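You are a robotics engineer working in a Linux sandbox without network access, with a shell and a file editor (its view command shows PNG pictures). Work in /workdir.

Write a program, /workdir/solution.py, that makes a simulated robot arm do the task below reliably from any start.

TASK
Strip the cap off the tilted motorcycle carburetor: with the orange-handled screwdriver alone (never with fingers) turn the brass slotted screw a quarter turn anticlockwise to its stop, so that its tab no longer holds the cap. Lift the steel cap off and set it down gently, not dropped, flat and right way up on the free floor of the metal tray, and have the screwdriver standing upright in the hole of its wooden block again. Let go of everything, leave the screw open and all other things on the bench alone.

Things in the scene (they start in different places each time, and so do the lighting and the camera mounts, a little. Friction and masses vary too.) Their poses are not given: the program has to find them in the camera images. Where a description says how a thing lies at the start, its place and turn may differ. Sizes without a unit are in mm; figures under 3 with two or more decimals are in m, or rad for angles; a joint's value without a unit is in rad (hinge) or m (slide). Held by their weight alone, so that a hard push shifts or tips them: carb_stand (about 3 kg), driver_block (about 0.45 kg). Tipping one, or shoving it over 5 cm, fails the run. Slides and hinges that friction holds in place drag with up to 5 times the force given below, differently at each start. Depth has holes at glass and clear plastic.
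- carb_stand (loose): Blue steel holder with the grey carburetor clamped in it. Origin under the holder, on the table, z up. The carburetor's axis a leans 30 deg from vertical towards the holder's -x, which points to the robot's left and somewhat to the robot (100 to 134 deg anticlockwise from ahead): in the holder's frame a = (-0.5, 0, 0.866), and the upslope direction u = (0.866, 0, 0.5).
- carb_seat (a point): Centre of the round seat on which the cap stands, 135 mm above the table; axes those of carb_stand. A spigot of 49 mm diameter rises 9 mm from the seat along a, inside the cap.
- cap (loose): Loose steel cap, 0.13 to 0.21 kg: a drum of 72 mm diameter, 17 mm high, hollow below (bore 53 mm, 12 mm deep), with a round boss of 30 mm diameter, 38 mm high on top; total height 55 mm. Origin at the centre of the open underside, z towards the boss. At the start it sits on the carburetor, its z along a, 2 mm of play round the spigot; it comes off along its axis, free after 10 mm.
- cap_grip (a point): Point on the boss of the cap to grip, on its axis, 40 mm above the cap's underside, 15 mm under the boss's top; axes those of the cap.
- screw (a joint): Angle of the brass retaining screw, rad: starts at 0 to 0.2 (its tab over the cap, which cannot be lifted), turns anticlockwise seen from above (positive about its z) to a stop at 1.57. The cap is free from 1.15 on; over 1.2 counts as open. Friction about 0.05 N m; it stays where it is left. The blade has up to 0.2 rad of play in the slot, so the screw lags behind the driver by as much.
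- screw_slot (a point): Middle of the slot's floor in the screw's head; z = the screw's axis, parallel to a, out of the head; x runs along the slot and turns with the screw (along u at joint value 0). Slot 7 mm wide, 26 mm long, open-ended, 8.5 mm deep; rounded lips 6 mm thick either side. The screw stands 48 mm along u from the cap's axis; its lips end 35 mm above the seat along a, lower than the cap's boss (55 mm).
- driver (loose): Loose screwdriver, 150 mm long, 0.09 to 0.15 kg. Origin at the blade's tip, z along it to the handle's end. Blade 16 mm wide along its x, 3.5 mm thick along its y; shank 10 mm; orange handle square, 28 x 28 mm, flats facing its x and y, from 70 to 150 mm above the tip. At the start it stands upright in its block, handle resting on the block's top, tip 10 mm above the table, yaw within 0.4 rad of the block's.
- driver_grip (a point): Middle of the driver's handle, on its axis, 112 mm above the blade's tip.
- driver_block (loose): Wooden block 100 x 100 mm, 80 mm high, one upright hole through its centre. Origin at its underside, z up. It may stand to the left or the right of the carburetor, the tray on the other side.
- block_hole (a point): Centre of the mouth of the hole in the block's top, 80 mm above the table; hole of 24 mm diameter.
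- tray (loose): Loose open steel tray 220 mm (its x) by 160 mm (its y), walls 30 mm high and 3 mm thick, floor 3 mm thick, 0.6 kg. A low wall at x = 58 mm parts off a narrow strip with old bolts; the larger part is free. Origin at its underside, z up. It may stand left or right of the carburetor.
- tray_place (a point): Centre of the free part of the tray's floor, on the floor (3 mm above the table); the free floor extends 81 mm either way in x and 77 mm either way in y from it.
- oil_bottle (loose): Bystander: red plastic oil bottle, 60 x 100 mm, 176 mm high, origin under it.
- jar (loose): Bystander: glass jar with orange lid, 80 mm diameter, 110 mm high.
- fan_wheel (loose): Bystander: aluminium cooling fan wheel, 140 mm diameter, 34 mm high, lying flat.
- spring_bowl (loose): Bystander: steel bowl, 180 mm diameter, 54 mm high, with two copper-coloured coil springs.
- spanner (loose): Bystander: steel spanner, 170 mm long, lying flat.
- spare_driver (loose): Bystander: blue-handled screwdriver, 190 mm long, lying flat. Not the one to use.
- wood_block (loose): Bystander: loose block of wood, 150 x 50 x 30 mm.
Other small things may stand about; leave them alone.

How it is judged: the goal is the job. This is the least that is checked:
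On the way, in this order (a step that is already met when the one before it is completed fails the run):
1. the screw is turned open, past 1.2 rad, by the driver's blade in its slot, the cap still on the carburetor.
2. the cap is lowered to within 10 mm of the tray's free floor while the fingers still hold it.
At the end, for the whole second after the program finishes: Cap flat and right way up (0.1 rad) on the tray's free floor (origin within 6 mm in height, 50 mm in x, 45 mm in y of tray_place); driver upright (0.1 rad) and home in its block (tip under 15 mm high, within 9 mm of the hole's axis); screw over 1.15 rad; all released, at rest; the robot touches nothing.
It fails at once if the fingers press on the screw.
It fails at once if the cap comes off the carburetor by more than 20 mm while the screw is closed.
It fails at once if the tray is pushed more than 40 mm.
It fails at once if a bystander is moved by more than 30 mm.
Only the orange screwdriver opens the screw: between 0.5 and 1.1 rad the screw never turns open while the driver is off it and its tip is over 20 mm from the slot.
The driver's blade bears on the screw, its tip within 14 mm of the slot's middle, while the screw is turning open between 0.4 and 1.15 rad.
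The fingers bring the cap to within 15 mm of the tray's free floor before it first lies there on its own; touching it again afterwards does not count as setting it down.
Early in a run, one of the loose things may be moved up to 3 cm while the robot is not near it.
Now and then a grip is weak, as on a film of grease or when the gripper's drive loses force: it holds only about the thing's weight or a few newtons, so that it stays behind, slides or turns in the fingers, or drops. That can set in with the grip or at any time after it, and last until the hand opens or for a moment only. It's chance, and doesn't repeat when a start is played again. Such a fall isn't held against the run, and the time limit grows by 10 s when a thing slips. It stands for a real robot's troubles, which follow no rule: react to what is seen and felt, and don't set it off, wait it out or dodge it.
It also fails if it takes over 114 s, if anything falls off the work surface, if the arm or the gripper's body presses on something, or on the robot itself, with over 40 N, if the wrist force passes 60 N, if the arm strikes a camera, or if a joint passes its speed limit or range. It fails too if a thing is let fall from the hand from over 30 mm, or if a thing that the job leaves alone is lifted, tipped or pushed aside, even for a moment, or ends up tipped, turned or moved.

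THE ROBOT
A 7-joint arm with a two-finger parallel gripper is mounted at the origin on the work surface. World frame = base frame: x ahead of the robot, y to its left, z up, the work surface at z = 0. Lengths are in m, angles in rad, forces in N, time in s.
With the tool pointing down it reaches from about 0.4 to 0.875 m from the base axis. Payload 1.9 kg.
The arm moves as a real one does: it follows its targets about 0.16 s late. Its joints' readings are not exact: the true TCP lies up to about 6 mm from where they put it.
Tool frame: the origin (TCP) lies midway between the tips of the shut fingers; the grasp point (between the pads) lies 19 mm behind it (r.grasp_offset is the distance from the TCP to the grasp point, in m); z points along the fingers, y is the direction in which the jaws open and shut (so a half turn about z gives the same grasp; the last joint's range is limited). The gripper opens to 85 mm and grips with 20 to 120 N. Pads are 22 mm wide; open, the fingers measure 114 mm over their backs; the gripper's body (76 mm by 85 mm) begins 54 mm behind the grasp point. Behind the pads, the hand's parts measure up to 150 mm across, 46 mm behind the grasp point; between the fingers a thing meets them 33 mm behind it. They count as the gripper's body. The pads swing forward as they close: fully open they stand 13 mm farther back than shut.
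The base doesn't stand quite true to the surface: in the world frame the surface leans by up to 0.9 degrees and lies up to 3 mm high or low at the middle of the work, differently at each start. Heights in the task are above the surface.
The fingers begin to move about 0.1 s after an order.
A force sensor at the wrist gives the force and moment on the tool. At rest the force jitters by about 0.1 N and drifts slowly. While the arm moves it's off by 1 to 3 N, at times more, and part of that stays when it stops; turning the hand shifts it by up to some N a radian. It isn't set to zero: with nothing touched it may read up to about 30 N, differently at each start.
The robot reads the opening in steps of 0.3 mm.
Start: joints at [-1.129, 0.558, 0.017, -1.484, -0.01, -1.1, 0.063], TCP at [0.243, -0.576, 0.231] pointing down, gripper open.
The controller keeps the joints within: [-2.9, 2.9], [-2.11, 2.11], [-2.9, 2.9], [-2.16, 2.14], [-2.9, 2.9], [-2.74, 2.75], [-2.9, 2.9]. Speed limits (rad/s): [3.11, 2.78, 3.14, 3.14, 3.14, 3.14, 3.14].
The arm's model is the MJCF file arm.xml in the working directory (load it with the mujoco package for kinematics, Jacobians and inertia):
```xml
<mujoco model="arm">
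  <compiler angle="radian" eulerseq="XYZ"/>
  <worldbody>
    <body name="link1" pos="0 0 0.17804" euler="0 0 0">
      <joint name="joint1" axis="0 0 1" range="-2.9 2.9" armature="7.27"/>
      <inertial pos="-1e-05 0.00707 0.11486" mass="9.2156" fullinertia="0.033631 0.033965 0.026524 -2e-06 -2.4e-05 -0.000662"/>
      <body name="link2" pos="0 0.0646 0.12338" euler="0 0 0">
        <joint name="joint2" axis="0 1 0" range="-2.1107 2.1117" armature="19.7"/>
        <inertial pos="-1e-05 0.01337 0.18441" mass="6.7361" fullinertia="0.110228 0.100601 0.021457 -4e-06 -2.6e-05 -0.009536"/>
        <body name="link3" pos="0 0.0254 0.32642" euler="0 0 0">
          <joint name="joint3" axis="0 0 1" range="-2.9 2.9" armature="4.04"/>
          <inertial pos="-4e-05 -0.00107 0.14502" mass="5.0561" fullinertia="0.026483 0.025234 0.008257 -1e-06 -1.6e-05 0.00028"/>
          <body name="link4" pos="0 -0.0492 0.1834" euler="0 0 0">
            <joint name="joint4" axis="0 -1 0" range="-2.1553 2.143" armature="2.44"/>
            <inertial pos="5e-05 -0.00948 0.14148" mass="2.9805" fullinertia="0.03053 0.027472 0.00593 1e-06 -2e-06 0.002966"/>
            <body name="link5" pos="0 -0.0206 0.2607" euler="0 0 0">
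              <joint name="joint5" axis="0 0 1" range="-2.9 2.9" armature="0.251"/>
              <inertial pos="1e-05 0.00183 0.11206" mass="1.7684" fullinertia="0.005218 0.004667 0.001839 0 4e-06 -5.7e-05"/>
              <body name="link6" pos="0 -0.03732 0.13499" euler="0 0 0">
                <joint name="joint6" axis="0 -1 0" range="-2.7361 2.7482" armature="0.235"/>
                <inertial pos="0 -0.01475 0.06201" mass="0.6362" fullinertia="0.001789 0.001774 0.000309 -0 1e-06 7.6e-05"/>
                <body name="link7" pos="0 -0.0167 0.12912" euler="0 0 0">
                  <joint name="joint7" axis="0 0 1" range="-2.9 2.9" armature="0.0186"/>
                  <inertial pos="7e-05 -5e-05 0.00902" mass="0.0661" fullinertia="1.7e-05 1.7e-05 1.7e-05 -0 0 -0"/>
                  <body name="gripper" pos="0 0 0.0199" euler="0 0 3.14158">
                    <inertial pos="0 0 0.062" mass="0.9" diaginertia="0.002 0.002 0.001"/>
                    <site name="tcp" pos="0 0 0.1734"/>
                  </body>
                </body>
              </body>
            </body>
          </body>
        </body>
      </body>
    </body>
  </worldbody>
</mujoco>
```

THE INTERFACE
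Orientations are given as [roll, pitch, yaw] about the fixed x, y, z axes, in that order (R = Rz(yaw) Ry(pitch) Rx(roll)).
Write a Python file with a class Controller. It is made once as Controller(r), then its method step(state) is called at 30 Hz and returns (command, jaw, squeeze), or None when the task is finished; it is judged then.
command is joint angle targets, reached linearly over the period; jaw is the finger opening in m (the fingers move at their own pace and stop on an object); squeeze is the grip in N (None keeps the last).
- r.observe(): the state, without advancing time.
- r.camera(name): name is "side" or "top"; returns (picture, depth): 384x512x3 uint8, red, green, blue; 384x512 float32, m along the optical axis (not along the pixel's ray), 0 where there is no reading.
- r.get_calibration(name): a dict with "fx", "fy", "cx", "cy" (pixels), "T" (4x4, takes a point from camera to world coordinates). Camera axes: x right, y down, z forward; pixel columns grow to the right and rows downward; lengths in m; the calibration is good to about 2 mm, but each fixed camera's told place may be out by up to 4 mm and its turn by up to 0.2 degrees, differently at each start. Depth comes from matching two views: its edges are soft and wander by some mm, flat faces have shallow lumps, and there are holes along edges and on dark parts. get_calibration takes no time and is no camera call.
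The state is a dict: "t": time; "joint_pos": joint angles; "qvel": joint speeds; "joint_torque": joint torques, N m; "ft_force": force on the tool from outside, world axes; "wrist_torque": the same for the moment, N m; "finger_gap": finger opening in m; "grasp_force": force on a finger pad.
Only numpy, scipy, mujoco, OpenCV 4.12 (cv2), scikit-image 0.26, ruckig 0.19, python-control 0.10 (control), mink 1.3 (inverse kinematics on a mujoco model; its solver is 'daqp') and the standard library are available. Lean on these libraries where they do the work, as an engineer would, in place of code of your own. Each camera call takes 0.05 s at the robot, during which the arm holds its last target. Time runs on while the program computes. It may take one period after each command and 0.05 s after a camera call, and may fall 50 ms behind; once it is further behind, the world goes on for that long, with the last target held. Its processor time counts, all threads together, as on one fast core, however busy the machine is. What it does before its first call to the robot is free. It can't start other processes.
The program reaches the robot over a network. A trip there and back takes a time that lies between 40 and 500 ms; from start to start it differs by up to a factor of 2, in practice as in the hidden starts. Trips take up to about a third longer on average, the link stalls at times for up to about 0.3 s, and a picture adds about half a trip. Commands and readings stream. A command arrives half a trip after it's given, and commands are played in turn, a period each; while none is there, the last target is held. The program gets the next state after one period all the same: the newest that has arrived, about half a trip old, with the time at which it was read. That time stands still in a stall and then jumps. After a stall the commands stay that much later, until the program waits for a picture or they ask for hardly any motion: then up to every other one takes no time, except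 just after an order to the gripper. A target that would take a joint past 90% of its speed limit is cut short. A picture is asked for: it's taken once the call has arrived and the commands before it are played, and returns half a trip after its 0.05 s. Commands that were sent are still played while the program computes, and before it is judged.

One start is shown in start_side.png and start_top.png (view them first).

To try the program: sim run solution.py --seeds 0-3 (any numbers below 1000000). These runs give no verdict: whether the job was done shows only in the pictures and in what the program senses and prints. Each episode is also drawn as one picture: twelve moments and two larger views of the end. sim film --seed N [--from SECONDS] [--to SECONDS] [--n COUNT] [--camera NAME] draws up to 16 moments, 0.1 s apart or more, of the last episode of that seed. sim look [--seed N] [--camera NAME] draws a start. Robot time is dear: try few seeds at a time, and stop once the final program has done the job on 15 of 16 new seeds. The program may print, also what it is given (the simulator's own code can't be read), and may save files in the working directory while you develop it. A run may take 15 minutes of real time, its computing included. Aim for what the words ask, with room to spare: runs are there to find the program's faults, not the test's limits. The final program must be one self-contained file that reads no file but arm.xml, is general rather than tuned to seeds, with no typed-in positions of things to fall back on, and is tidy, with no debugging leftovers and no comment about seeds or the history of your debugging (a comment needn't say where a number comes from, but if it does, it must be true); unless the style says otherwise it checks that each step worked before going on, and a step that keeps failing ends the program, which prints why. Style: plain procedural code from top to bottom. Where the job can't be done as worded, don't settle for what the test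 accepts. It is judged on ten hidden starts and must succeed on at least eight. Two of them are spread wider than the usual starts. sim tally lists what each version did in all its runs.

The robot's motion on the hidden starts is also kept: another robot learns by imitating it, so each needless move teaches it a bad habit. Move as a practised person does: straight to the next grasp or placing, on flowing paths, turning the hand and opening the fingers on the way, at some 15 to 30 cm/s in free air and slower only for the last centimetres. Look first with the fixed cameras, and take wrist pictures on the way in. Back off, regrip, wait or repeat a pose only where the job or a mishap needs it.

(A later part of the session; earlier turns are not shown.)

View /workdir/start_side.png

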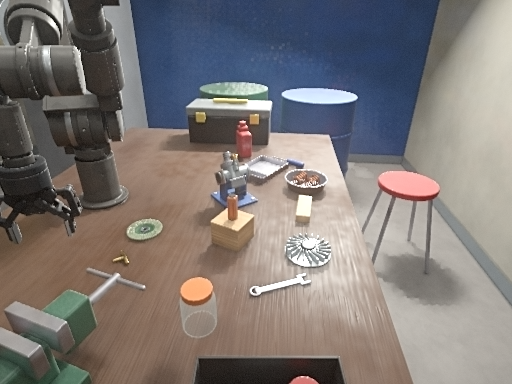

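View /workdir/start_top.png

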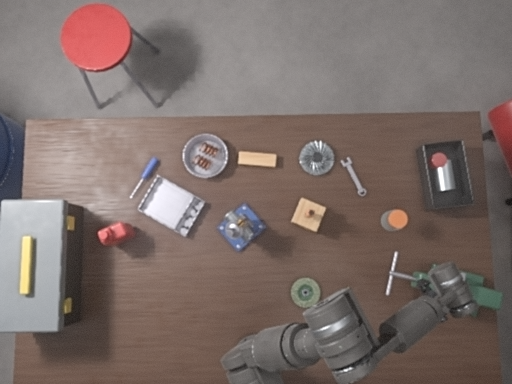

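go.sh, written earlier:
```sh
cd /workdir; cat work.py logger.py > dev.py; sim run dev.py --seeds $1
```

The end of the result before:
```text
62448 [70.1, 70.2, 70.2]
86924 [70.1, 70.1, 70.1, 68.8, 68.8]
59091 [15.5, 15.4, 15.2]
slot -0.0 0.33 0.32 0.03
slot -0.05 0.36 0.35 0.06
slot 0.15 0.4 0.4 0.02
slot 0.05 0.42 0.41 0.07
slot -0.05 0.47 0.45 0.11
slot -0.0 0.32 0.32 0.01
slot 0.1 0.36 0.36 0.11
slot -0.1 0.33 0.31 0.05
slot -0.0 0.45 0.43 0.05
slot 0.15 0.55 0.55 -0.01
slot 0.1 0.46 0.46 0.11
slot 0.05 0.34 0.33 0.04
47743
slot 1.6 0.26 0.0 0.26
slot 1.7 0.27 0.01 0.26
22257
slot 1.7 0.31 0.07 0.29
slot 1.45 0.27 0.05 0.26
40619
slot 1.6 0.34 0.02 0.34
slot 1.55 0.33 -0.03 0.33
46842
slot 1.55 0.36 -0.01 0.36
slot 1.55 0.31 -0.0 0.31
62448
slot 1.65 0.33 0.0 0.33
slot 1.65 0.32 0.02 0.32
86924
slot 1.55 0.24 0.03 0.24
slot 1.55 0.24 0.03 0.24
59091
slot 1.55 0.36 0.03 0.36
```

```bash
cd /workdir; python - <<'E'
from ed import *
rep('''    """The screw's angle as the top camera sees it: the slot is a dark line between two bright lips."""''','''    """The screw's angle from its slot, a dark line between two bright lips; None if it is not plain to see."""''')
rep("    return angles[np.argmax(scores)]\n","    plain = max(scores) > 0.17 and sample(top, hidden(top, PLATE), head[None])[0] < 0.5\n    return angles[np.argmax(scores)] if plain else None\n")
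between("def take_up_friction","def aimed",'''def turn_back(direction):
    """The tool is about to go back the way it came: lead the joints, so that none of them is left sticking."""
    change = solve_ik(bot.pos + 0.01 * direction, bot.rot, 3, bot.limits) - bot.q
    bot.lead, bot.lead_age = 0.7 * STICKING * np.sign(change) * (abs(change) > 0.002), 0.0


def joint_targets():
    bot.lead_age += DT
    return bot.q + bot.lead * min(1.0, np.exp((0.2 - bot.lead_age) / 0.25))


''')
rep("bot.q + take_up_friction(),","joint_targets(),")
rep("bot.q = bot.last_q = np","bot.q = np")
rep("bot.play = bot.way = bot.travel = bot.taken_up = np.zeros(7)","bot.lead, bot.lead_age = np.zeros(7), 0.0")
rep("    yield from move((aimed() + 0.05 * scene.up, bot.rot, 0.15), (lifted","    turn_back(scene.up)\n    yield from move((aimed() + 0.05 * scene.up, bot.rot, 0.15), (lifted")
rep("    way = axis - 0.15 * upslope\n","    way = axis - 0.15 * upslope\n    turn_back(way)\n")
rep("1.2 / angle","0.95 / angle")
rep("TRIES = 4","TRIES = 5")
between("    # Ease the blade off","    if weak() and not empty():",'''    # Ease the blade off the slot's walls; the torque falls only if it was still driving the screw.
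    yield from move((aimed(), turn(axis, turned - 0.16) @ start, NEAR))
    for _ in range(12):
        if loaded - twisting() > 0.04:
            break
        yield
    print('turn', round(angle, 2), round(turned, 2), 'drag', round(np.median(torques), 2), round(loaded, 2), round(twisting(), 2))  #DBG
    if loaded - twisting() > 0.04 and turned > expected - 0.25:
        scene.screw = SCREW_STOP
''')
rep('''    follow_things(look("top"))
    home =''','''    top = look("top")
    follow_things(top)
    angle = screw_angle(top)
    if angle is not None:
        scene.screw = SCREW_STOP if angle > 1.3 else max(angle, SCREW_START)
    home =''')
rep("""        if not weak():
            bot.squeeze = LIGHT  # should the blade meet wood, the handle slides before the force grows
""","")
rep("""        tare()
        contact = yield from press(-up, above + below, 0.005, yielding=True)
""","""        if bot.slipped:
            yield from settle(0.002)
        tare()
        # The limit is low because a weakly held driver pushes with little more than its weight.
        contact = yield from press(-up, above + below, 0.004, limit=1.7, yielding=True)
""")
rep("above, below, measured = 0.003, 0.004, False","above, below, measured = 0.003, 0.003, False")
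between("        doubt, speed = (0.014","        print('home', None",'''        doubt = 0.012 if bot.slipped and not weak() else 0.002
        legs = [(home + (doubt + 0.005) * up, rot, 0.05 if bot.slipped else NEAR)] * int((aimed() - home) @ up > doubt + 0.005)
        yield from move(*legs, (home + doubt * up, rot, 0.02), unless=empty)
        tare()
        if not weak():
            contact = yield from press(-up, doubt + 0.01, GENTLE)
''')
rep("    if bot.slipped or contact is None:\n","    if contact is None and scene.screw == SCREW_STOP:\n")
between("    doubt, speed, limit = 0.005","    print('tray', None",'''    doubt = 0.005
    if bot.slipped:  # the cap may hang lower, or askew
        height = (aimed() - place) @ up
        doubt = min(height, 0.035)
        yield from move((place + height * up, level, 0.2), (place + doubt * up, level, 0.15), unless=empty)
        yield from settle()
    tare()
    contact = None if empty() else (yield from press(-up, doubt + 0.012, 0.004 if doubt > 0.01 else GENTLE, limit=1.7))
    if contact is not None and (contact - place) @ up > 0.007:  # press a tilted cap flat
        yield from wait(0.5)
        yield from press(-up, (contact - place) @ up - 0.003, GENTLE, limit=15.0)
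''')
save()
E
sh go.sh 5-8
```

```text
seed 5: ran (84.75 s, 0.47 s of it while the program computed)
  peaks (forces smoothed over 0.04 s; joint_speed as a share of its limit): {'wrist_N': 52.67, 'joint_speed': 0.42}
  printed:
    log data/run_86924.pk
    [ 0.62   0.115 -1.024] [ 0.503 -0.276 -0.429] [ 0.367  0.423 -2.154]
    handle moved [-0.2 -0.9] hand [-2.5 -5.7]
    c1 [-3.4  2.5]
    gap 0.027248
    blob 66 691
    stand [-0.1 -0.4  6. ]
    block [-0.3 -0.2 -1.4]
    tray [ -0.4  -0.3 -10.7]
    shift [ 2.4 -4.2  0. ]
    contact [ 0.1 -2.5 -0.3] [-0.3 -4.2  0. ]
    contact None [0. 0. 0.]
    wall [ 1.6  1.8 -9.6]
    the blade does not find the slot
    stand [ -5.2  -6.7 -12.9]
    block None
    tray [0.2 0.3 7.5]
    slot -0.0 0.5 0.49 0.03
    home vs pick [-0.2  0.4  0. ]
    hole None [-0. -0. -0.]
    home [ 0.1 -0.1  0.2]
    handle moved [-1.7 -1.8] hand [-0.9 -6. ]
    c1 [-0.6  2.9]
    gap 0.027248
    blob 68 713
    stand [-0.5 -0.3  4.2]
    block [-0.7  0.1 -0.1]
    tray None
    shift [ 4.7 -4.   0. ]
    contact [-0.4 -2.  -0.3] [-0.3 -3.8 -0. ]
    contact [-0.1 -0.2 -7.5] [-1.   0.5  0. ]
    contact [-0.3 -0.3  0.9] [-0.5  1.   0. ]
    turn 1.94 1.84 drag -0.14 -0.36 -0.51
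    stand [-1.4 -4.9 -9.3]
    block None
    tray [-0.  -0.1  2.9]
    slot 1.6 0.27 0.03 0.27
    home vs pick [ 1.8 -1.2  0. ]
    hole None [-0.  0.  0.]
    home [0.2 0.1 0.3]
    gap 0.028820000000000002
    cap force [-1.   1.  -9.7]
    WEAK 70.675 19.880147874355316
    the grip on the cap gave way
    gap 0.028820000000000002
    cap force [-0.7 -0.  -5.5]
    tray [-0.2  0.2 -1.1] 0.028820000000000002
seed 6: ran (67.71 s, 0.48 s of it while the program computed)
  peaks (forces smoothed over 0.04 s; joint_speed as a share of its limit): {'wrist_N': 23.64, 'joint_speed': 0.56}
  printed:
    log data/run_59091.pk
    [ 0.617 -0.041 -1.173] [ 0.417 -0.217  0.289] [0.394 0.327 2.219]
    handle moved [0.1 0.3] hand [-0.6  4.3]
    c1 [-2.6 -4.1]
    gap 0.027248
    blob 51 528
    stand [-0.2 -0.5 -0.9]
    block [ 0.1 -0.2 -1.5]
    tray None
    shift [ 1.1  0.4 -0. ]
    contact [ 0.2 -0.6 -2. ] [-0.2 -3.6  0. ]
    contact [-0.7 -2.  -9.3] [ 0.1 -1.5 -0. ]
    contact [-2.1 -0.6 -8.9] [-0.8  0.2 -0. ]
    the blade does not find the slot
    stand [ -6.4  -5.8 -24.3]
    block None
    tray [ 0.  -0.1 -1.4]
    slot -0.05 0.42 0.39 -0.01
    home vs pick [0.1 0.3 0. ]
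    hole None [ 0.  0. -0.]
    home [-0.2 -0.3  0.2]
    handle moved [ 2.2 -4.6] hand [3.2 6.3]
    c1 [-0.7  2.4]
    gap 0.027248
    blob 52 570
    stand [-0.2 -0.3  2.2]
    block [ 0.3 -1.1  1. ]
    tray None
    shift [ 4.7  1.6 -0. ]
    contact [ 0.4  0.2 -1.9] [-0.4  0.7  0. ]
    turn 1.88 1.82 drag 0.05 0.07 -0.1
    stand [ 0.7 -0.6 -2.8]
    block None
    tray [0.  0.  2.1]
    slot 1.5 0.33 0.03 0.33
    home vs pick [ 3.7 -4.6  0. ]
    hole None [-0.5  0.2  0. ]
    home [0.3 0.6 0.1]
    gap 0.028820000000000002
    cap force [-0.6  1.4 -9.9]
    tray [-0.3  0.5  1.1] 0.028820000000000002
seed 7: ran (54.98 s, 0.38 s of it while the program computed)
  peaks (forces smoothed over 0.04 s; joint_speed as a share of its limit): {'wrist_N': 37.69, 'joint_speed': 0.49}
  printed:
    log data/run_37123.pk
    [ 0.528 -0.014 -1.453] [ 0.421  0.307 -0.058] [ 0.41  -0.23  -0.681]
    handle moved [-1.4 -0.3] hand [ 2.5 -2.8]
    c1 [ 7.2 -5.6]
    gap 0.027248
    blob 61 652
    stand [ 0.1 -0.4 -5.4]
    block None
    tray [ 0.2  0.2 -3. ]
    shift [ 8.6 -1.5  0. ]
    contact [ 0.4  0.1 -2.1] [ 0.   0.6 -0. ]
    turn 1.97 1.87 drag 0.16 0.2 0.07
    stand [ 2.5 -1.9 23.4]
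    block [ 0.  -0.6 -0.4]
    tray [ 0.   0.4 -0.8]
    slot 1.6 0.26 -0.02 0.26
    home vs pick [0.  0.7 0. ]
    hole None [-0.1  0.  -0. ]
    home [ 0.4 -0.5  0.3]
    gap 0.028820000000000002
    cap force [  1.4   3.8 -18.1]
    WEAK 38.35 24.828014373779297
    tray [ 0.  -0.1  3.4] 0.028820000000000002
seed 8: stopped at 114.01 s: out of time (114.01 s, 0.62 s of it while the program computed)
  peaks (forces smoothed over 0.04 s; joint_speed as a share of its limit): {'wrist_N': 23.96, 'joint_speed': 0.45}
  printed:
    log data/run_98363.pk
    [ 0.624  0.037 -0.748] [ 0.477 -0.362 -0.325] [ 0.426  0.328 -2.505]
    handle moved [ 0.1 -0. ] hand [ -1.7 -10. ]
    c1 [-2.9  1.6]
    gap 0.027248
    blob 57 580
    stand [0.2 0.3 1.4]
    block [ 0.1 -0.1 -1.1]
    tray None
    shift [ 2.7 -1.5 -0. ]
    contact [ 0.3 -1.7 -1.7] [-0.3 -4.  -0. ]
    contact [ 1.9 -2.8 -8.6] [-0.5  0.8 -0. ]
    contact [-0.   0.1 -9.1] [-0.9  0.5  0. ]
    the blade does not find the slot
    stand [-3.4 -8.2 -9.2]
    block None
    tray [ 0.   0.5 -2.7]
    slot -0.15 0.45 0.39 0.15
    home vs pick [ 0.2  0.  -0. ]
    hole None [ 0.1  0.  -0. ]
    home [-0.5 -0.6  0.3]
    handle moved [ 0.1 -2.8] hand [ 0.4 -8.5]
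    c1 [-0.8  5.8]
    gap 0.027248
    blob 56 564
    stand [ 0.2 -0.5  2.3]
    block [-1.  -0.2  0.2]
    tray [-0.2 -0.6 10.8]
    shift [ 2.5 -0.9  0. ]
    contact [-0.1 -1.  -1.6] [-0.4 -3.8 -0. ]
    contact [ 1.  -2.4 -8.8] [-0.8  2.8  0. ]
    contact [ 0.3  0.4 -8.7] [-0.5  0.5  0. ]
    the blade does not find the slot
    stand [ -4.2  -6.9 -11.4]
    block None
    tray [ 0.2  0.4 -9.8]
    slot -0.0 0.53 0.51 0.01
    home vs pick [-0.2 -4.2 -0. ]
    hole None [-0.1  0.   0. ]
    home [-0.2 -0.2  0.2]
    handle moved [-0.5 -3.6] hand [ 0.  -9.3]
    c1 [-1.5  5.7]
    gap 0.027248
    blob 56 576
    stand [ 0.9  0.1 -0.1]
    block [-0.4 -0.1  0.6]
    tray None
    shift [ 5.3 -0.4 -0. ]
    contact [ 0.4 -0.3 -1.6] [-0.2 -4.3 -0. ]
    contact None [ 0.5 -3.4 -0. ]
    wall [-0.  -7.4  0.3]
    turn 2.12 2.03 drag -0.06 -0.19 -0.19
    stand [ -9.4 -17.5 -12.8]
    block None
    tray [-0.   0.  -1.4]
    slot -0.05 0.45 0.44 0.1
    home vs pick [-0.3 -4.1  0. ]
    hole None [ 0.  0. -0.]
    home [0.3 0.2 0.2]
    handle moved [-1.3 -2.2] hand [ 0.7 -9.2]
    c1 [-0.5  4.2]
    gap 0.027248
    blob 57 597
    stand [-0.2  0.1  1.3]
    block [-0.1  0.1 -6.2]
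    tray None
    shift [ 6.8  0.3 -0. ]
    contact [-0.1 -0.4 -1.8] [-0.5  0.5  0. ]
    turn 1.93 1.85 drag 0.04 0.13 0.02
seed 5 drawn, picture: /workdir/pics/film_36_5.png
seed 6 drawn, picture: /workdir/pics/film_36_6.png
seed 7 drawn, picture: /workdir/pics/film_36_7.png
seed 8 drawn, picture: /workdir/pics/film_36_8.png
4 run
```

```bash
cd /workdir; python plot2.py 86924 lower_blade/press,insert_blade pics/p2.png 0 26;  python pk.py 86924 37123 | awk '/^[0-9]/ || /F ?(2[0-9]|[3-9][0-9])\./'; python plot2.py 37123 pick_cap/grip,place_cap pics/p1.png
```

View /workdir/pics/p2.png

View /workdir/pics/film_36_7.png

```text
86924
     14.6  1.3 F 32.1 qv 0.09 open_screw/insert_blade/lower_blade/move
     40.3  1.4 F 31.9 qv 0.10 open_screw/insert_blade/lower_blade/move
     43.3  1.2 F 25.2 qv 0.11 open_screw/insert_blade/lower_blade/move
     47.6  5.4 F 36.3 qv 0.58 open_screw/turn_screw
     53.0  1.0 F 29.0 qv 0.45 open_screw/turn_screw/move
     54.0  4.7 F 24.0 qv 0.76 open_screw/return_driver/enter_hole/move
     71.9  0.5 F 53.4 qv 0.07 move_cap/release
37123
     16.2  6.1 F 29.7 qv 0.58 open_screw/turn_screw
     32.5  0.5 F 21.1 qv 0.03 open_screw/return_driver/release
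     38.2  2.7 F 39.7 qv 1.23 move_cap/place_cap/move
     50.5  0.6 F 31.7 qv 0.02 move_cap/place_cap/release
```

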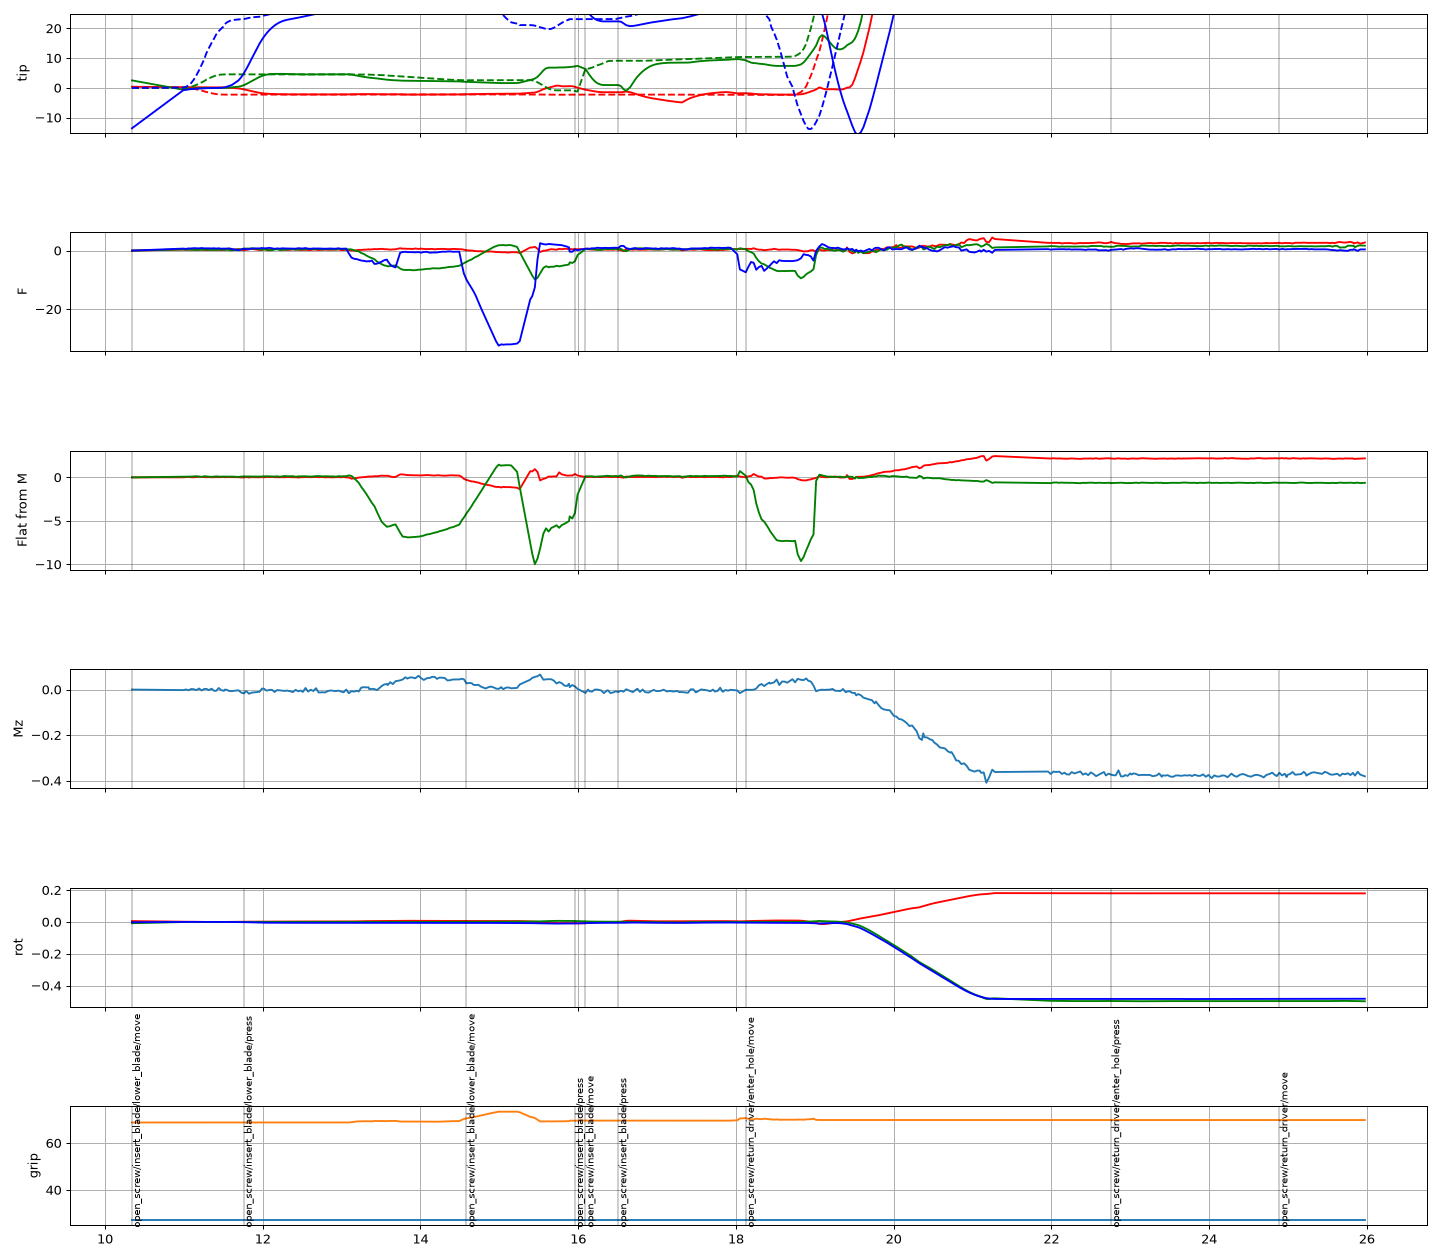

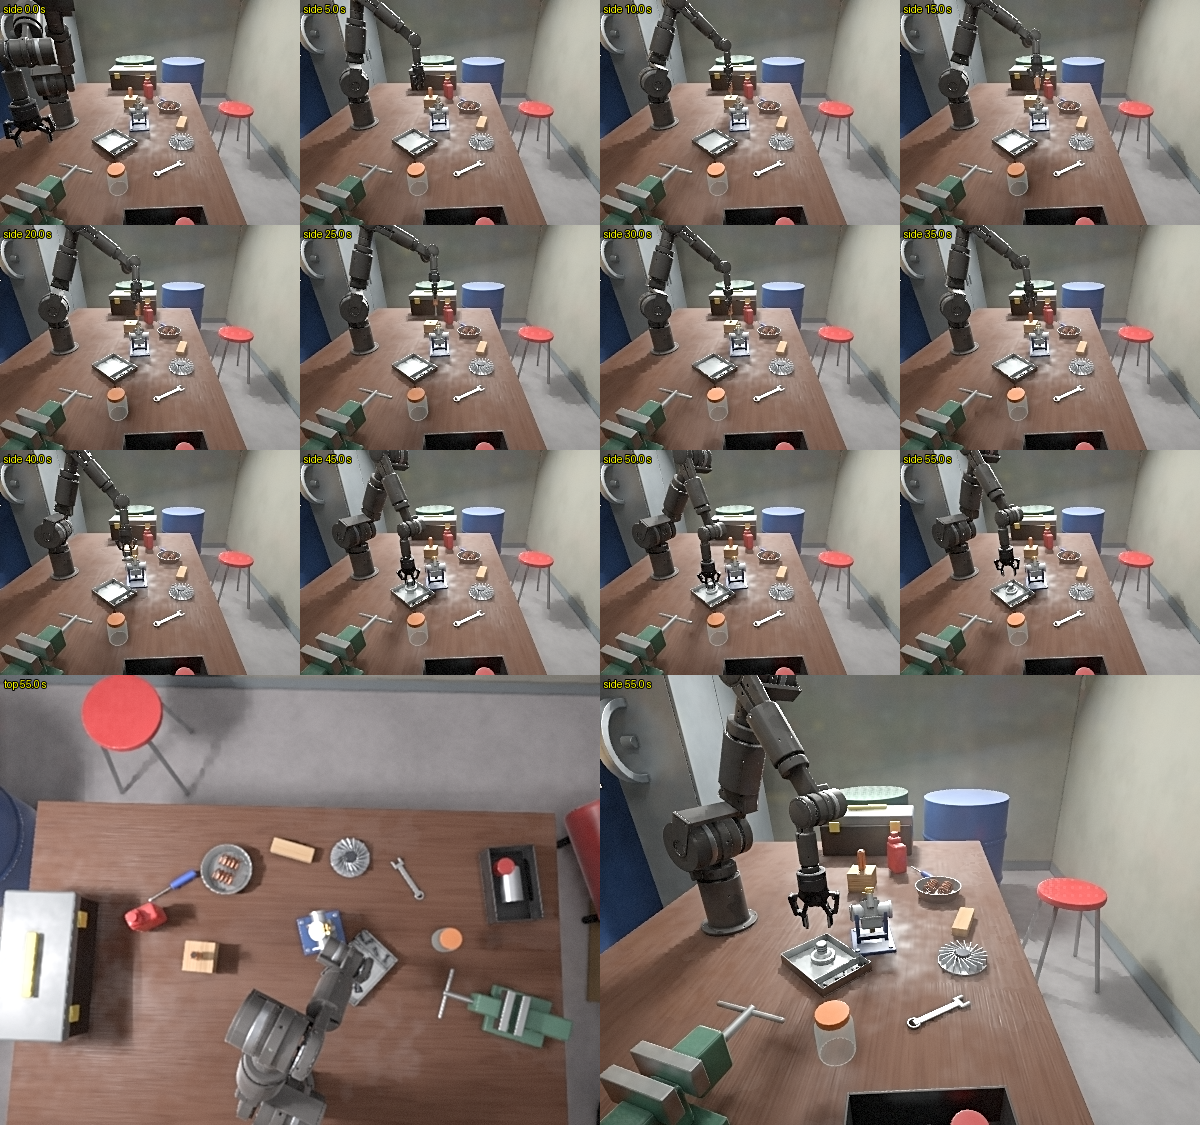

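```bash
cd /workdir; python - <<'E'
from ed import *
rep("BLOB_ALONG, BLOB_ASIDE = 0.124, 0.0015  #","BLOB_ALONG = 0.124  #")
rep("""    towards = np.sign((top.eye - tip) @ rot)
    middle = tip + rot @ [towards[0] * HANDLE_WIDTH / 2, towards[1] * BLOB_ASIDE, -BLOB_ALONG]""","""    middle = tip + rot @ [np.copysign(HANDLE_WIDTH / 2, (top.eye - tip) @ rot[:, 0]), 0.0, -BLOB_ALONG]""")
rep("0.27, 0.10, 0.006, 0.0025","0.27, 0.10, 0.005, 0.0025")
between("def lower_blade","def turn_screw",'''def lower_blade(goal, rot, depth):
    """From over the lips, creep down on `goal` to `depth` below it; gives the point of contact, or None."""
    axis = -rot[:, 2]
    again = (aimed() - goal) @ axis < 0.02
    if again:
        turn_back(axis)
        yield from move((aimed() + axis * ((goal - aimed()) @ axis + 0.02), rot, 0.03))
    yield from move((goal + 0.017 * axis, rot, NEAR), (goal + 0.0125 * axis, rot, 0.03))
    if again:
        yield from wait(0.6)
    tare()
    contact = yield from press(-axis, 0.0125 + depth, yielding=True)
    print('contact', None if contact is None else np.round((contact - goal) @ rot * 1000, 1), np.round(side_force() @ rot, 1))  #DBG
    if empty():
        raise Mishap("the driver has left the hand")
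    return contact


def insert_blade():
    """Seat the blade on the slot's floor, feeling for the slot if it meets a lip. Gives the point of contact."""
    slot, axis, along = slot_pose()
    slot = slot - scene.offset
    rot = hand_rot(axis, along * np.sign(along @ bot.rot[:, 0]))
    contact = yield from lower_blade(slot, rot, 0.008)
    if contact is None:
        raise Mishap("the blade misses the screw")
    height = (contact - slot) @ axis
    if height < scene.lips_above:
        scene.lips_above = height - 0.002  # should the screw not turn, this was a lip after all
        return contact
    # It is as deep beside a lip as in the slot, but only the slot has a second wall.
    way, floor = rot[:, 1] * np.copysign(1, side_force() @ rot[:, 1]), height - SLOT_DEPTH
    second = yield from lower_blade(slot + LIP_TOP * way, rot, -floor - 0.006)
    if second is None:
        wall = yield from press(way, 0.005, limit=2.0)
        print('wall', None if wall is None else np.round((wall - slot) @ rot * 1000, 1))  #DBG
        if wall is None:
            contact = yield from lower_blade(slot - LIP_TOP * way, rot, 0.004 - floor)
        else:
            yield from move((aimed() - SLOT_PLAY * way, rot, 0.02))
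            contact = yield from press(-axis, 0.010, yielding=True)
    elif (second - slot) @ axis > height + 0.004:  # that was the lip, so the first was the floor
        floor, contact = height, (yield from lower_blade(slot, rot, 0.008))
    else:
        scene.driver_turned = np.pi / 2 - scene.driver_turned
        raise Mishap("the blade lies across the slot")
    if contact is None or (contact - slot) @ axis > floor + 0.004:
        raise Mishap("the blade does not find the slot")
    return contact


''')
rep("        clear = aimed() + 0.05 * axis\n","        clear = aimed() + 0.05 * axis\n        turn_back(axis)\n")
rep("def screw_angle(top):",'''def fallen_cap(side, near):
    """Where the side camera sees the cap standing upright within reach of `near`, or None."""
    came_nearer = ~(np.linalg.norm(side.points - scene.first_side.points, axis=-1) < 0.015)
    new = came_nearer & (np.linalg.norm(side.points[..., :2] - near[:2], axis=-1) < 0.15) & (side.tall < 0.1)
    new &= np.linalg.norm(side.points[..., :2] - scene.stand[:2], axis=-1) > 0.11
    blobs, count = label(new & (side.tall > 0.035))
    if count == 0:
        return None
    boss = blobs == 1 + np.bincount(blobs.ravel())[1:].argmax()
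    xy = upright_axis(side, boss, BOSS_WIDTH / 2)
    if xy is None:
        return None
    print('fallen', xy, side.tall[boss].max(), np.percentile(np.linalg.norm(side.points[boss][:, :2] - xy, axis=1), 70))  #DBG
    slim = np.percentile(np.linalg.norm(side.points[boss][:, :2] - xy, axis=1), 70) < 0.022
    return xy if slim and 0.045 < side.tall[boss].max() < 0.068 else None


def screw_angle(top):''')
between("def pick_cap","# ---------------------------------------------------------------- the job",'''def pick_cap():
    """Grip the boss and draw the cap off its spigot."""
    bot.tool = np.array([0.0, 0.0, CAP_GRIP - bot.r.grasp_offset])
    seat, axis, upslope = carb_frame()
    seat = seat - scene.offset
    rot = nearest_grasp(seat, axis, upslope)
    legs, bot.jaw = [], 0.055
    if np.linalg.norm(aimed() - seat) > 0.02:
        over = seat + 0.075 * axis
        lifted = aimed() + scene.up * max((over - aimed()) @ scene.up, 0.0)
        legs = [(lifted, bot.rot, 0.2), (over + 0.015 * axis, rot, FAST), (seat + 0.02 * axis, rot, 0.15)]
    yield from move(*legs, (seat, rot, 0.06))
    yield from wait(0.1)
    tare()
    if not (yield from grip(BOSS_WIDTH, MEDIUM)):
        raise Mishap("no firm grip on the cap")
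    print('cap force', np.round(force() @ rot, 1))  #DBG
    # Drawn a little downslope, the cap's rim clears the screw's head.
    way = unit(axis - 0.15 * upslope)
    turn_back(way)
    while (reached() - seat) @ axis < 0.007:
        lift, caught = (aimed() - seat) @ way, force() @ axis < -10
        if caught or bot.slipped and lift < SPIGOT_HEIGHT:
            yield from move((seat + way * min(lift, 0.004), rot, 0.02))
            yield from wait(0.6)
            yield from press(-way, (aimed() - seat) @ way, GENTLE)
            raise Mishap("the cap does not come off" if caught else "the grip on the cap gave way")
        if bot.fresh:
            command(aimed() + way * 0.012 * DT, rot)
        yield
    clear = aimed() + 0.035 * axis - 0.005 * upslope
    passes_screw = across(tray_place() - clear, scene.up) @ upslope > -0.05
    return clear + 0.045 * scene.up * passes_screw


def pick_fallen_cap():
    """Pick the cap up from where it has dropped. Gives the point to lift it to."""
    up, dropped_at = scene.up, scene.cap_dropped_at
    level = hand_rot(up, bot.rot[:, 0])
    yield from move((aimed() + up * max(0.2 - aimed()[2], 0.0), level, 0.2))
    yield from wait(0.2)
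    xy = fallen_cap(look("side"), dropped_at)
    if xy is None:
        return None
    base = on_table(xy - scene.side_offset, TRAY_FLOOR / 2)
    rot = nearest_grasp(base, up, np.r_[base[:2] - scene.stand[:2], 0.0])
    bot.jaw = 0.07
    yield from move((base + 0.2 * up, rot, FAST), (base + 0.03 * up, rot, 0.2), (base, rot, 0.05))
    yield from wait(0.1)
    if not (yield from grip(BOSS_WIDTH, MEDIUM)):
        raise Mishap("no firm grip on the fallen cap")
    turn_back(up)
    return base + up * (0.22 if passes_carb(base, tray_place(), 0.13) else 0.07)


def tray_place():
    return on_table(placed(scene.tray, [TRAY_PLACE_X, 0.0]), TRAY_FLOOR) - across(scene.offset, scene.up)


def place_cap(clear):
    """Carry the cap by way of `clear` and lower it until the tray's floor is felt."""
    up, place = scene.up, tray_place()
    level = hand_rot(up, bot.rot[:, 0])
    over = place + up * ((clear - place) @ up - 0.02)
    spare, contact = 0.0, None
    for point, rot in route((clear, bot.rot, 0.15), (over, level, FAST),
                            (place + 0.012 * up, level, 0.2), (place + 0.005 * up, level, 0.02)):
        if empty():
            yield from brake()
            break
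        if bot.slipped:  # the cap may hang lower now, so keep higher
            spare = min(spare + 0.05 * DT, 0.025)
        command(point + spare * up, rot)
        yield
    tare()
    if not empty():
        contact = yield from press(-up, spare + 0.017, 0.004 if spare else GENTLE, limit=1.7)
    if contact is not None and (contact - place) @ up > 0.007:  # press a tilted cap flat
        yield from wait(0.5)
        yield from press(-up, (contact - place) @ up - 0.003, GENTLE, limit=12.0)
    print('tray', None if contact is None else np.round((contact - place) * 1000, 1), bot.state['finger_gap'])  #DBG
    if empty():
        scene.cap_dropped_at = reached()
        raise Mishap("the cap has left the hand")
    if contact is None and not weak():
        raise Stop("the tray's floor is not where it should be")
    yield from release(0.055)
    yield from move((aimed() + 0.07 * up, level, 0.2))


def move_cap():
    scene.cap_dropped_at = None
    for _ in range(TRIES):
        try:
            clear = None
            if scene.cap_dropped_at is not None:
                clear = yield from pick_fallen_cap()
                if clear is None and np.linalg.norm(scene.cap_dropped_at[:2] - scene.stand[:2]) > 0.1:
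                    raise Stop("the cap has fallen and is not to be seen standing upright")
            if clear is None:
                clear = yield from pick_cap()
            yield from place_cap(clear)
            return
        except Mishap as mishap:
            print(mishap)
            yield from release(0.055)
    raise Stop("the cap could not be moved")


''')
between("def move(*legs","def wait",'''def brake():
    shift, twist = bot.pos - bot.last_pos, Rotation.from_matrix(bot.rot @ bot.last_rot.T).as_rotvec()
    for share in np.linspace(0.85, 0, 7):
        rot = turn(twist, share) @ bot.rot
        command(bot.pos + share * shift + rot @ bot.tool, rot)
        yield


def move(*legs, unless=lambda: False):
    """Follow the legs; if `unless` comes true, brake and give False."""
    for point, rot in route(*legs):
        if unless():
            yield from brake()
            return False
        command(point, rot)
        yield
    return True


''')
rep("def passes_carb(start, end):","def passes_carb(start, end, within):")
rep('''    """Whether a hand going straight from start to end would come over the carburetor."""''','''    """Whether the straight way from start to end leads close by the carburetor."""''')
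rep(".min() < 0.16",".min() < within")
rep("passes_carb(aimed(), over)","passes_carb(aimed(), over, 0.16)")
rep("SEAT_X, SEAT_HEIGHT, LEAN = -0.0195, 0.135, np.radians(30)","SEAT_X, SEAT_HEIGHT, SPIGOT_HEIGHT, LEAN = -0.0195, 0.135, 0.009, np.radians(30)")
rep("    look(\"top\"); look(\"side\")  #DBG","    _old = scene.stand.copy(); yield from wait(.3); follow_things(look(\"top\")); look(\"side\")  #DBG")
save()
E
sed -n '/^def enter_hole/,/^# --.*the cap/p' work.py; sh go.sh 7-10
```

```text
def enter_hole():
    """Carry the driver over the block and start the blade in the hole. Gives the pose at home."""
    up, rot, axis = scene.up, scene.pick.rot, -bot.rot[:, 2]
    hover = scene.pick.home + (0.18 if bot.slipped else 0.095) * up
    legs = []
    if np.linalg.norm(aimed() - slot_pose()[0]) < 0.05:
        clear = aimed() + 0.05 * axis
        turn_back(axis)
        legs = [(aimed() + 0.012 * axis, bot.rot, 0.03), (clear, bot.rot, 0.15),
                (hover + up * ((clear - hover) @ up - 0.03), rot, FAST)]
    known = bot.slipped
    if not (yield from move(*legs, (hover, rot, FAST), unless=lambda: empty() or bot.slipped != known)):
        return None if empty() else (yield from enter_hole())
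    top = look("top")
    follow_things(top)
    angle = screw_angle(top)
    if angle is not None:
        scene.screw = SCREW_STOP if angle > 1.3 else max(angle, SCREW_START)
    home = on_table(scene.block[:2] - scene.block_offset, TIP_AT_HOME) if scene.block_fresh else scene.pick.home
    print('home vs pick', np.round((home - scene.pick.home) @ rot * 1000, 1))  #DBG
    mouth = home + (BLOCK.height - TIP_AT_HOME) * up
    x, y = rot[:, 0] * np.sign(rot[:2, 0] @ home[:2]), rot[:, 1]
    steps = [0 * x, -0.006 * x, 0.006 * x, 0.008 * y, -0.008 * y, -0.012 * x, 0.012 * x]
    above, below, measured = 0.003, 0.003, False
    while steps:
        if bot.slipped and not measured:
            yield from move((home + 0.18 * up, rot, 0.2))
            yield from settle()
            seen = None if empty() else driver_in_hand(look("side"), aimed() + np.r_[scene.side_offset, 0.0], rot)
            if seen is not None:
                bot.tool, rot = bot.tool + seen[0], turn(y, -seen[1]) @ rot
                steps = [0 * x] + [step for step in steps if step.any()]
            above, below, measured = 0.011, 0.011, True
        goal = mouth + steps.pop(0)
        yield from move((goal + (above + 0.006) * up, rot, NEAR), (goal + above * up, rot, 0.03))
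        if bot.slipped:
            yield from settle(0.002)
        tare()
        # The limit is low because a weakly held driver pushes with little more than its weight.
        contact = yield from press(-up, above + below, 0.004, limit=1.7, yielding=True)
        print('hole', None if contact is None else np.round((contact - mouth) * 1000, 1), np.round(side_force(), 1))  #DBG
        if empty():
            return None
        if contact is None:
            return home + across(aimed() - home, up), rot
        height = (contact - mouth) @ up
        above, below, bot.slipped = height + 0.003, 0.003 - height, True
        yield from move((aimed() + 0.008 * up, rot, 0.03))
    raise Stop("the blade does not find the hole in the block")


def return_driver():
    """Put the driver back in its block, however it now sits in the hand."""
    up, pose, contact = scene.up, (scene.pick.home, scene.pick.rot), None
    if empty():
        pose = None
    elif np.linalg.norm(across(aimed() - pose[0], up)) > 0.01 or (aimed() - pose[0]) @ up > 0.06:
        pose = yield from enter_hole()
    if pose is not None:
        home, rot = pose
        doubt = 0.012 if bot.slipped and not weak() else 0.002
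        legs = [(home + (doubt + 0.005) * up, rot, 0.05 if bot.slipped else NEAR)] * int((aimed() - home) @ up > doubt + 0.005)
        yield from move(*legs, (home + doubt * up, rot, 0.02), unless=empty)
        tare()
        if not weak():
            contact = yield from press(-up, doubt + 0.01, GENTLE)
        print('home', None if contact is None else np.round((contact - home) * 1000, 1))  #DBG
    yield from release(0.06)
    if contact is None and scene.screw == SCREW_STOP:
        yield from move((aimed() - 0.075 * bot.rot[:, 2], bot.rot, 0.2))
        yield from wait(0.2)
        if standing_handle(look("side"), scene.block[:2]) is None:
            raise Stop("the driver has fallen")


def open_screw():
    """Fetch the driver, open the screw and put the driver back."""
    for _ in range(TRIES):
        try:
            yield from pick_driver()
            yield from carry_to_screw()
            contact = yield from insert_blade()
            scene.offset = slot_pose()[0] - contact
            yield from turn_screw()
        except Mishap as mishap:
            print(mishap)
        yield from return_driver()
        if scene.screw == SCREW_STOP:
            return
    raise Stop("the screw could not be opened")


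# ---------------------------------------------------------------- the cap
seed 7: ran (61.94 s, 0.37 s of it while the program computed)
  peaks (forces smoothed over 0.04 s; joint_speed as a share of its limit): {'wrist_N': 23.89, 'joint_speed': 0.49}
  printed:
    log data/run_37123.pk
    [ 0.528 -0.014 -1.453] [ 0.421  0.307 -0.058] [ 0.41  -0.23  -0.681]
    handle moved [ 2.3 -2.7] hand [ 1.5 -4.9]
    c1 [ 2.4 -5.3]
    gap 0.027248
    WEAK 9.05 21.163405179977417
    the grip on the driver gave way
    home None
    handle moved [0.9 5.1] hand [2.6 2.8]
    c1 [ 4.9 -5.3]
    gap 0.027248
    blob 60 643
    stand [ 0.1 -0.5 -4.4]
    block None
    tray [ 0.1  0.2 -2.3]
    shift [ 6.4  0.1 -0. ]
    contact [ 0.1  0.9 -2. ] [-0.4  6.5  0. ]
    turn 1.94 1.84 drag 0.15 0.19 0.11
    stand [ 3.  -1.5 22.2]
    block [ 0.  -0.7  0.8]
    tray [-0.1  0.2 -4.4]
    slot 1.6 0.26 0.02 0.26
    home vs pick [2.5 0.7 0. ]
    hole None [0. 0. 0.]
    home [ 0.4 -0.6  0.2]
    gap 0.028820000000000002
    cap force [  4.1   4.9 -12.1]
    WEAK 44.8333 28.475330471992493
    the grip on the cap gave way
    gap 0.028820000000000002
    cap force [ -0.3  -0.2 -12.6]
    tray [-0.  -0.   2.1] 0.028820000000000002
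    stand [  2.2  -0.  -11.1]
    block [-0.   0.7  1.4]
    tray None
seed 8: ran (46.92 s, 0.43 s of it while the program computed)
  peaks (forces smoothed over 0.04 s; joint_speed as a share of its limit): {'wrist_N': 19.71, 'joint_speed': 0.41}
  printed:
    log data/run_98363.pk
    [ 0.624  0.037 -0.748] [ 0.477 -0.362 -0.325] [ 0.426  0.328 -2.505]
    handle moved [-0.5 -0.5] hand [-1.3 -9.6]
    c1 [-2.   2.5]
    gap 0.027248
    blob 56 561
    stand [ 0.3  0.1 -2.6]
    block [ 0.1 -0.1 -1.1]
    tray None
    shift [ 3.7  0.6 -0. ]
    contact [ 0.2  0.  -1.9] [-0.1 -1.5  0. ]
    turn 1.96 1.86 drag 0.07 0.14 -0.07
    stand [-0.2 -2.9 90.2]
    block None
    tray [-0.   0.2 -0.9]
    slot 1.7 0.46 0.12 0.44
    home vs pick [ 0.2  0.1 -0. ]
    hole None [ 0.   0.1 -0. ]
    home [0.3 0.2 0.3]
    gap 0.028820000000000002
    cap force [  0.5  -0.8 -14. ]
    tray [ 0.1 -0.2 -0.2] 0.028820000000000002
    stand [-0.8  0.   1.4]
    block [ 0.3  0.  -1.5]
    tray [ 0.1 -0.1 -0.9]
seed 9: ran (52.13 s, 0.42 s of it while the program computed)
  peaks (forces smoothed over 0.04 s; joint_speed as a share of its limit): {'wrist_N': 21.46, 'joint_speed': 0.4}
  printed:
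    log data/run_59952.pk
    [ 0.592  0.036 -1.188] [ 0.507 -0.337 -0.676] [0.552 0.339 2.027]
    handle moved [ 1.2 -0.9] hand [-4.2 -1.2]
    c1 [0.1 2.5]
    gap 0.027248
    blob 62 716
    stand [ 0.  -0.3  4.3]
    block [ 0.3 -0.5 -4.5]
    tray None
    shift [ 4.9 -7.   0. ]
    contact [ 0.2  0.1 -1.6] [ 0.   0.4 -0. ]
    turn 2.01 1.91 drag 0.28 0.53 0.31
    stand [ 0.4 -3.5 48.2]
    block None
    tray [ 0.1 -0.   6.8]
    slot 1.65 0.39 -0.04 0.38
    home vs pick [ 0.6  0.1 -0. ]
    hole None [ 0.  -0.1  0. ]
    home [-0.  -0.3  0.3]
    gap 0.028820000000000002
    cap force [-2.1 -1.4 -8. ]
    WEAK 36.0583 20.165189802646637
    the grip on the cap gave way
    gap 0.028820000000000002
    cap force [-0.5  2.4 -6.3]
    tray [-0.3  0.6  0.7] 0.028820000000000002
    stand [  0.3   2.  -13.4]
    block [0.2 0.1 1. ]
    tray None
seed 10: ran (75.41 s, 0.72 s of it while the program computed)
  peaks (forces smoothed over 0.04 s; joint_speed as a share of its limit): {'wrist_N': 26.44, 'joint_speed': 0.46}
  printed:
    log data/run_38287.pk
    [ 0.589  0.038 -0.822] [ 0.492  0.304 -0.084] [ 0.478 -0.258 -2.185]
    handle moved [-3.6  4.1] hand [3.7 5.3]
    c1 [ 7.2 -8.2]
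    gap 0.027248
    WEAK 10.0917 29.061983227729797
    the grip on the driver gave way
    stand [-0.   0.   0.8]
    block [-0.1 -0.7  0.6]
    tray [ 0.1  0.7 -0.3]
    slot 0.2 0.48 0.47 0.1
    home vs pick [0.1 0.8 0. ]
    in hand 0.54 [-2.  0.  4.] 0.0
    hole [-0.3  0.5 -0.5] [ 0.1 -0.7 -0. ]
    hole [-5.6  0.1 -0.2] [-0.2 -0.2  0. ]
    hole [ 7.  -0.2  0.3] [0.2 0.4 0. ]
    hole None [-0. -0.  0.]
    home [ 0.1 -0.2  1.2]
    handle moved [-4.6  1.4] hand [2.1 6.7]
    c1 [ 6.6 -4.7]
    gap 0.027248
    blob 46 492
    stand [-0.   0.2  2.2]
    block None
    tray [-0.3 -0.3 -0.5]
    shift [ 1.8  1.1 -0. ]
    contact [-0.3 -0.5 -2.1] [-0.2  0.4  0. ]
    turn 1.9 1.81 drag -0.16 -0.61 -0.91
    stand [ 0.6 -3.5 72.9]
    block [-2.8 -0.6 12.5]
    tray [ 0.5  0.1 -1.6]
    slot 1.6 0.35 0.01 0.35
    home vs pick [-3.5 -2.5 -0. ]
    hole None [ 0. -0. -0.]
    home [-0.1  0.4  0.2]
    gap 0.028820000000000002
    cap force [  3.1   1.8 -21. ]
    tray [ 0.  -0.1  2.7] 0.028820000000000002
    stand [ 0.1 -0.2 -1.8]
    block [0.  0.4 1.2]
    tray [-0.4 -0.6  1.6]
seed 7 drawn, picture: /workdir/pics/film_40_7.png
seed 8 drawn, picture: /workdir/pics/film_40_8.png
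seed 9 drawn, picture: /workdir/pics/film_40_9.png
seed 10 drawn, picture: /workdir/pics/film_40_10.png
4 run
```

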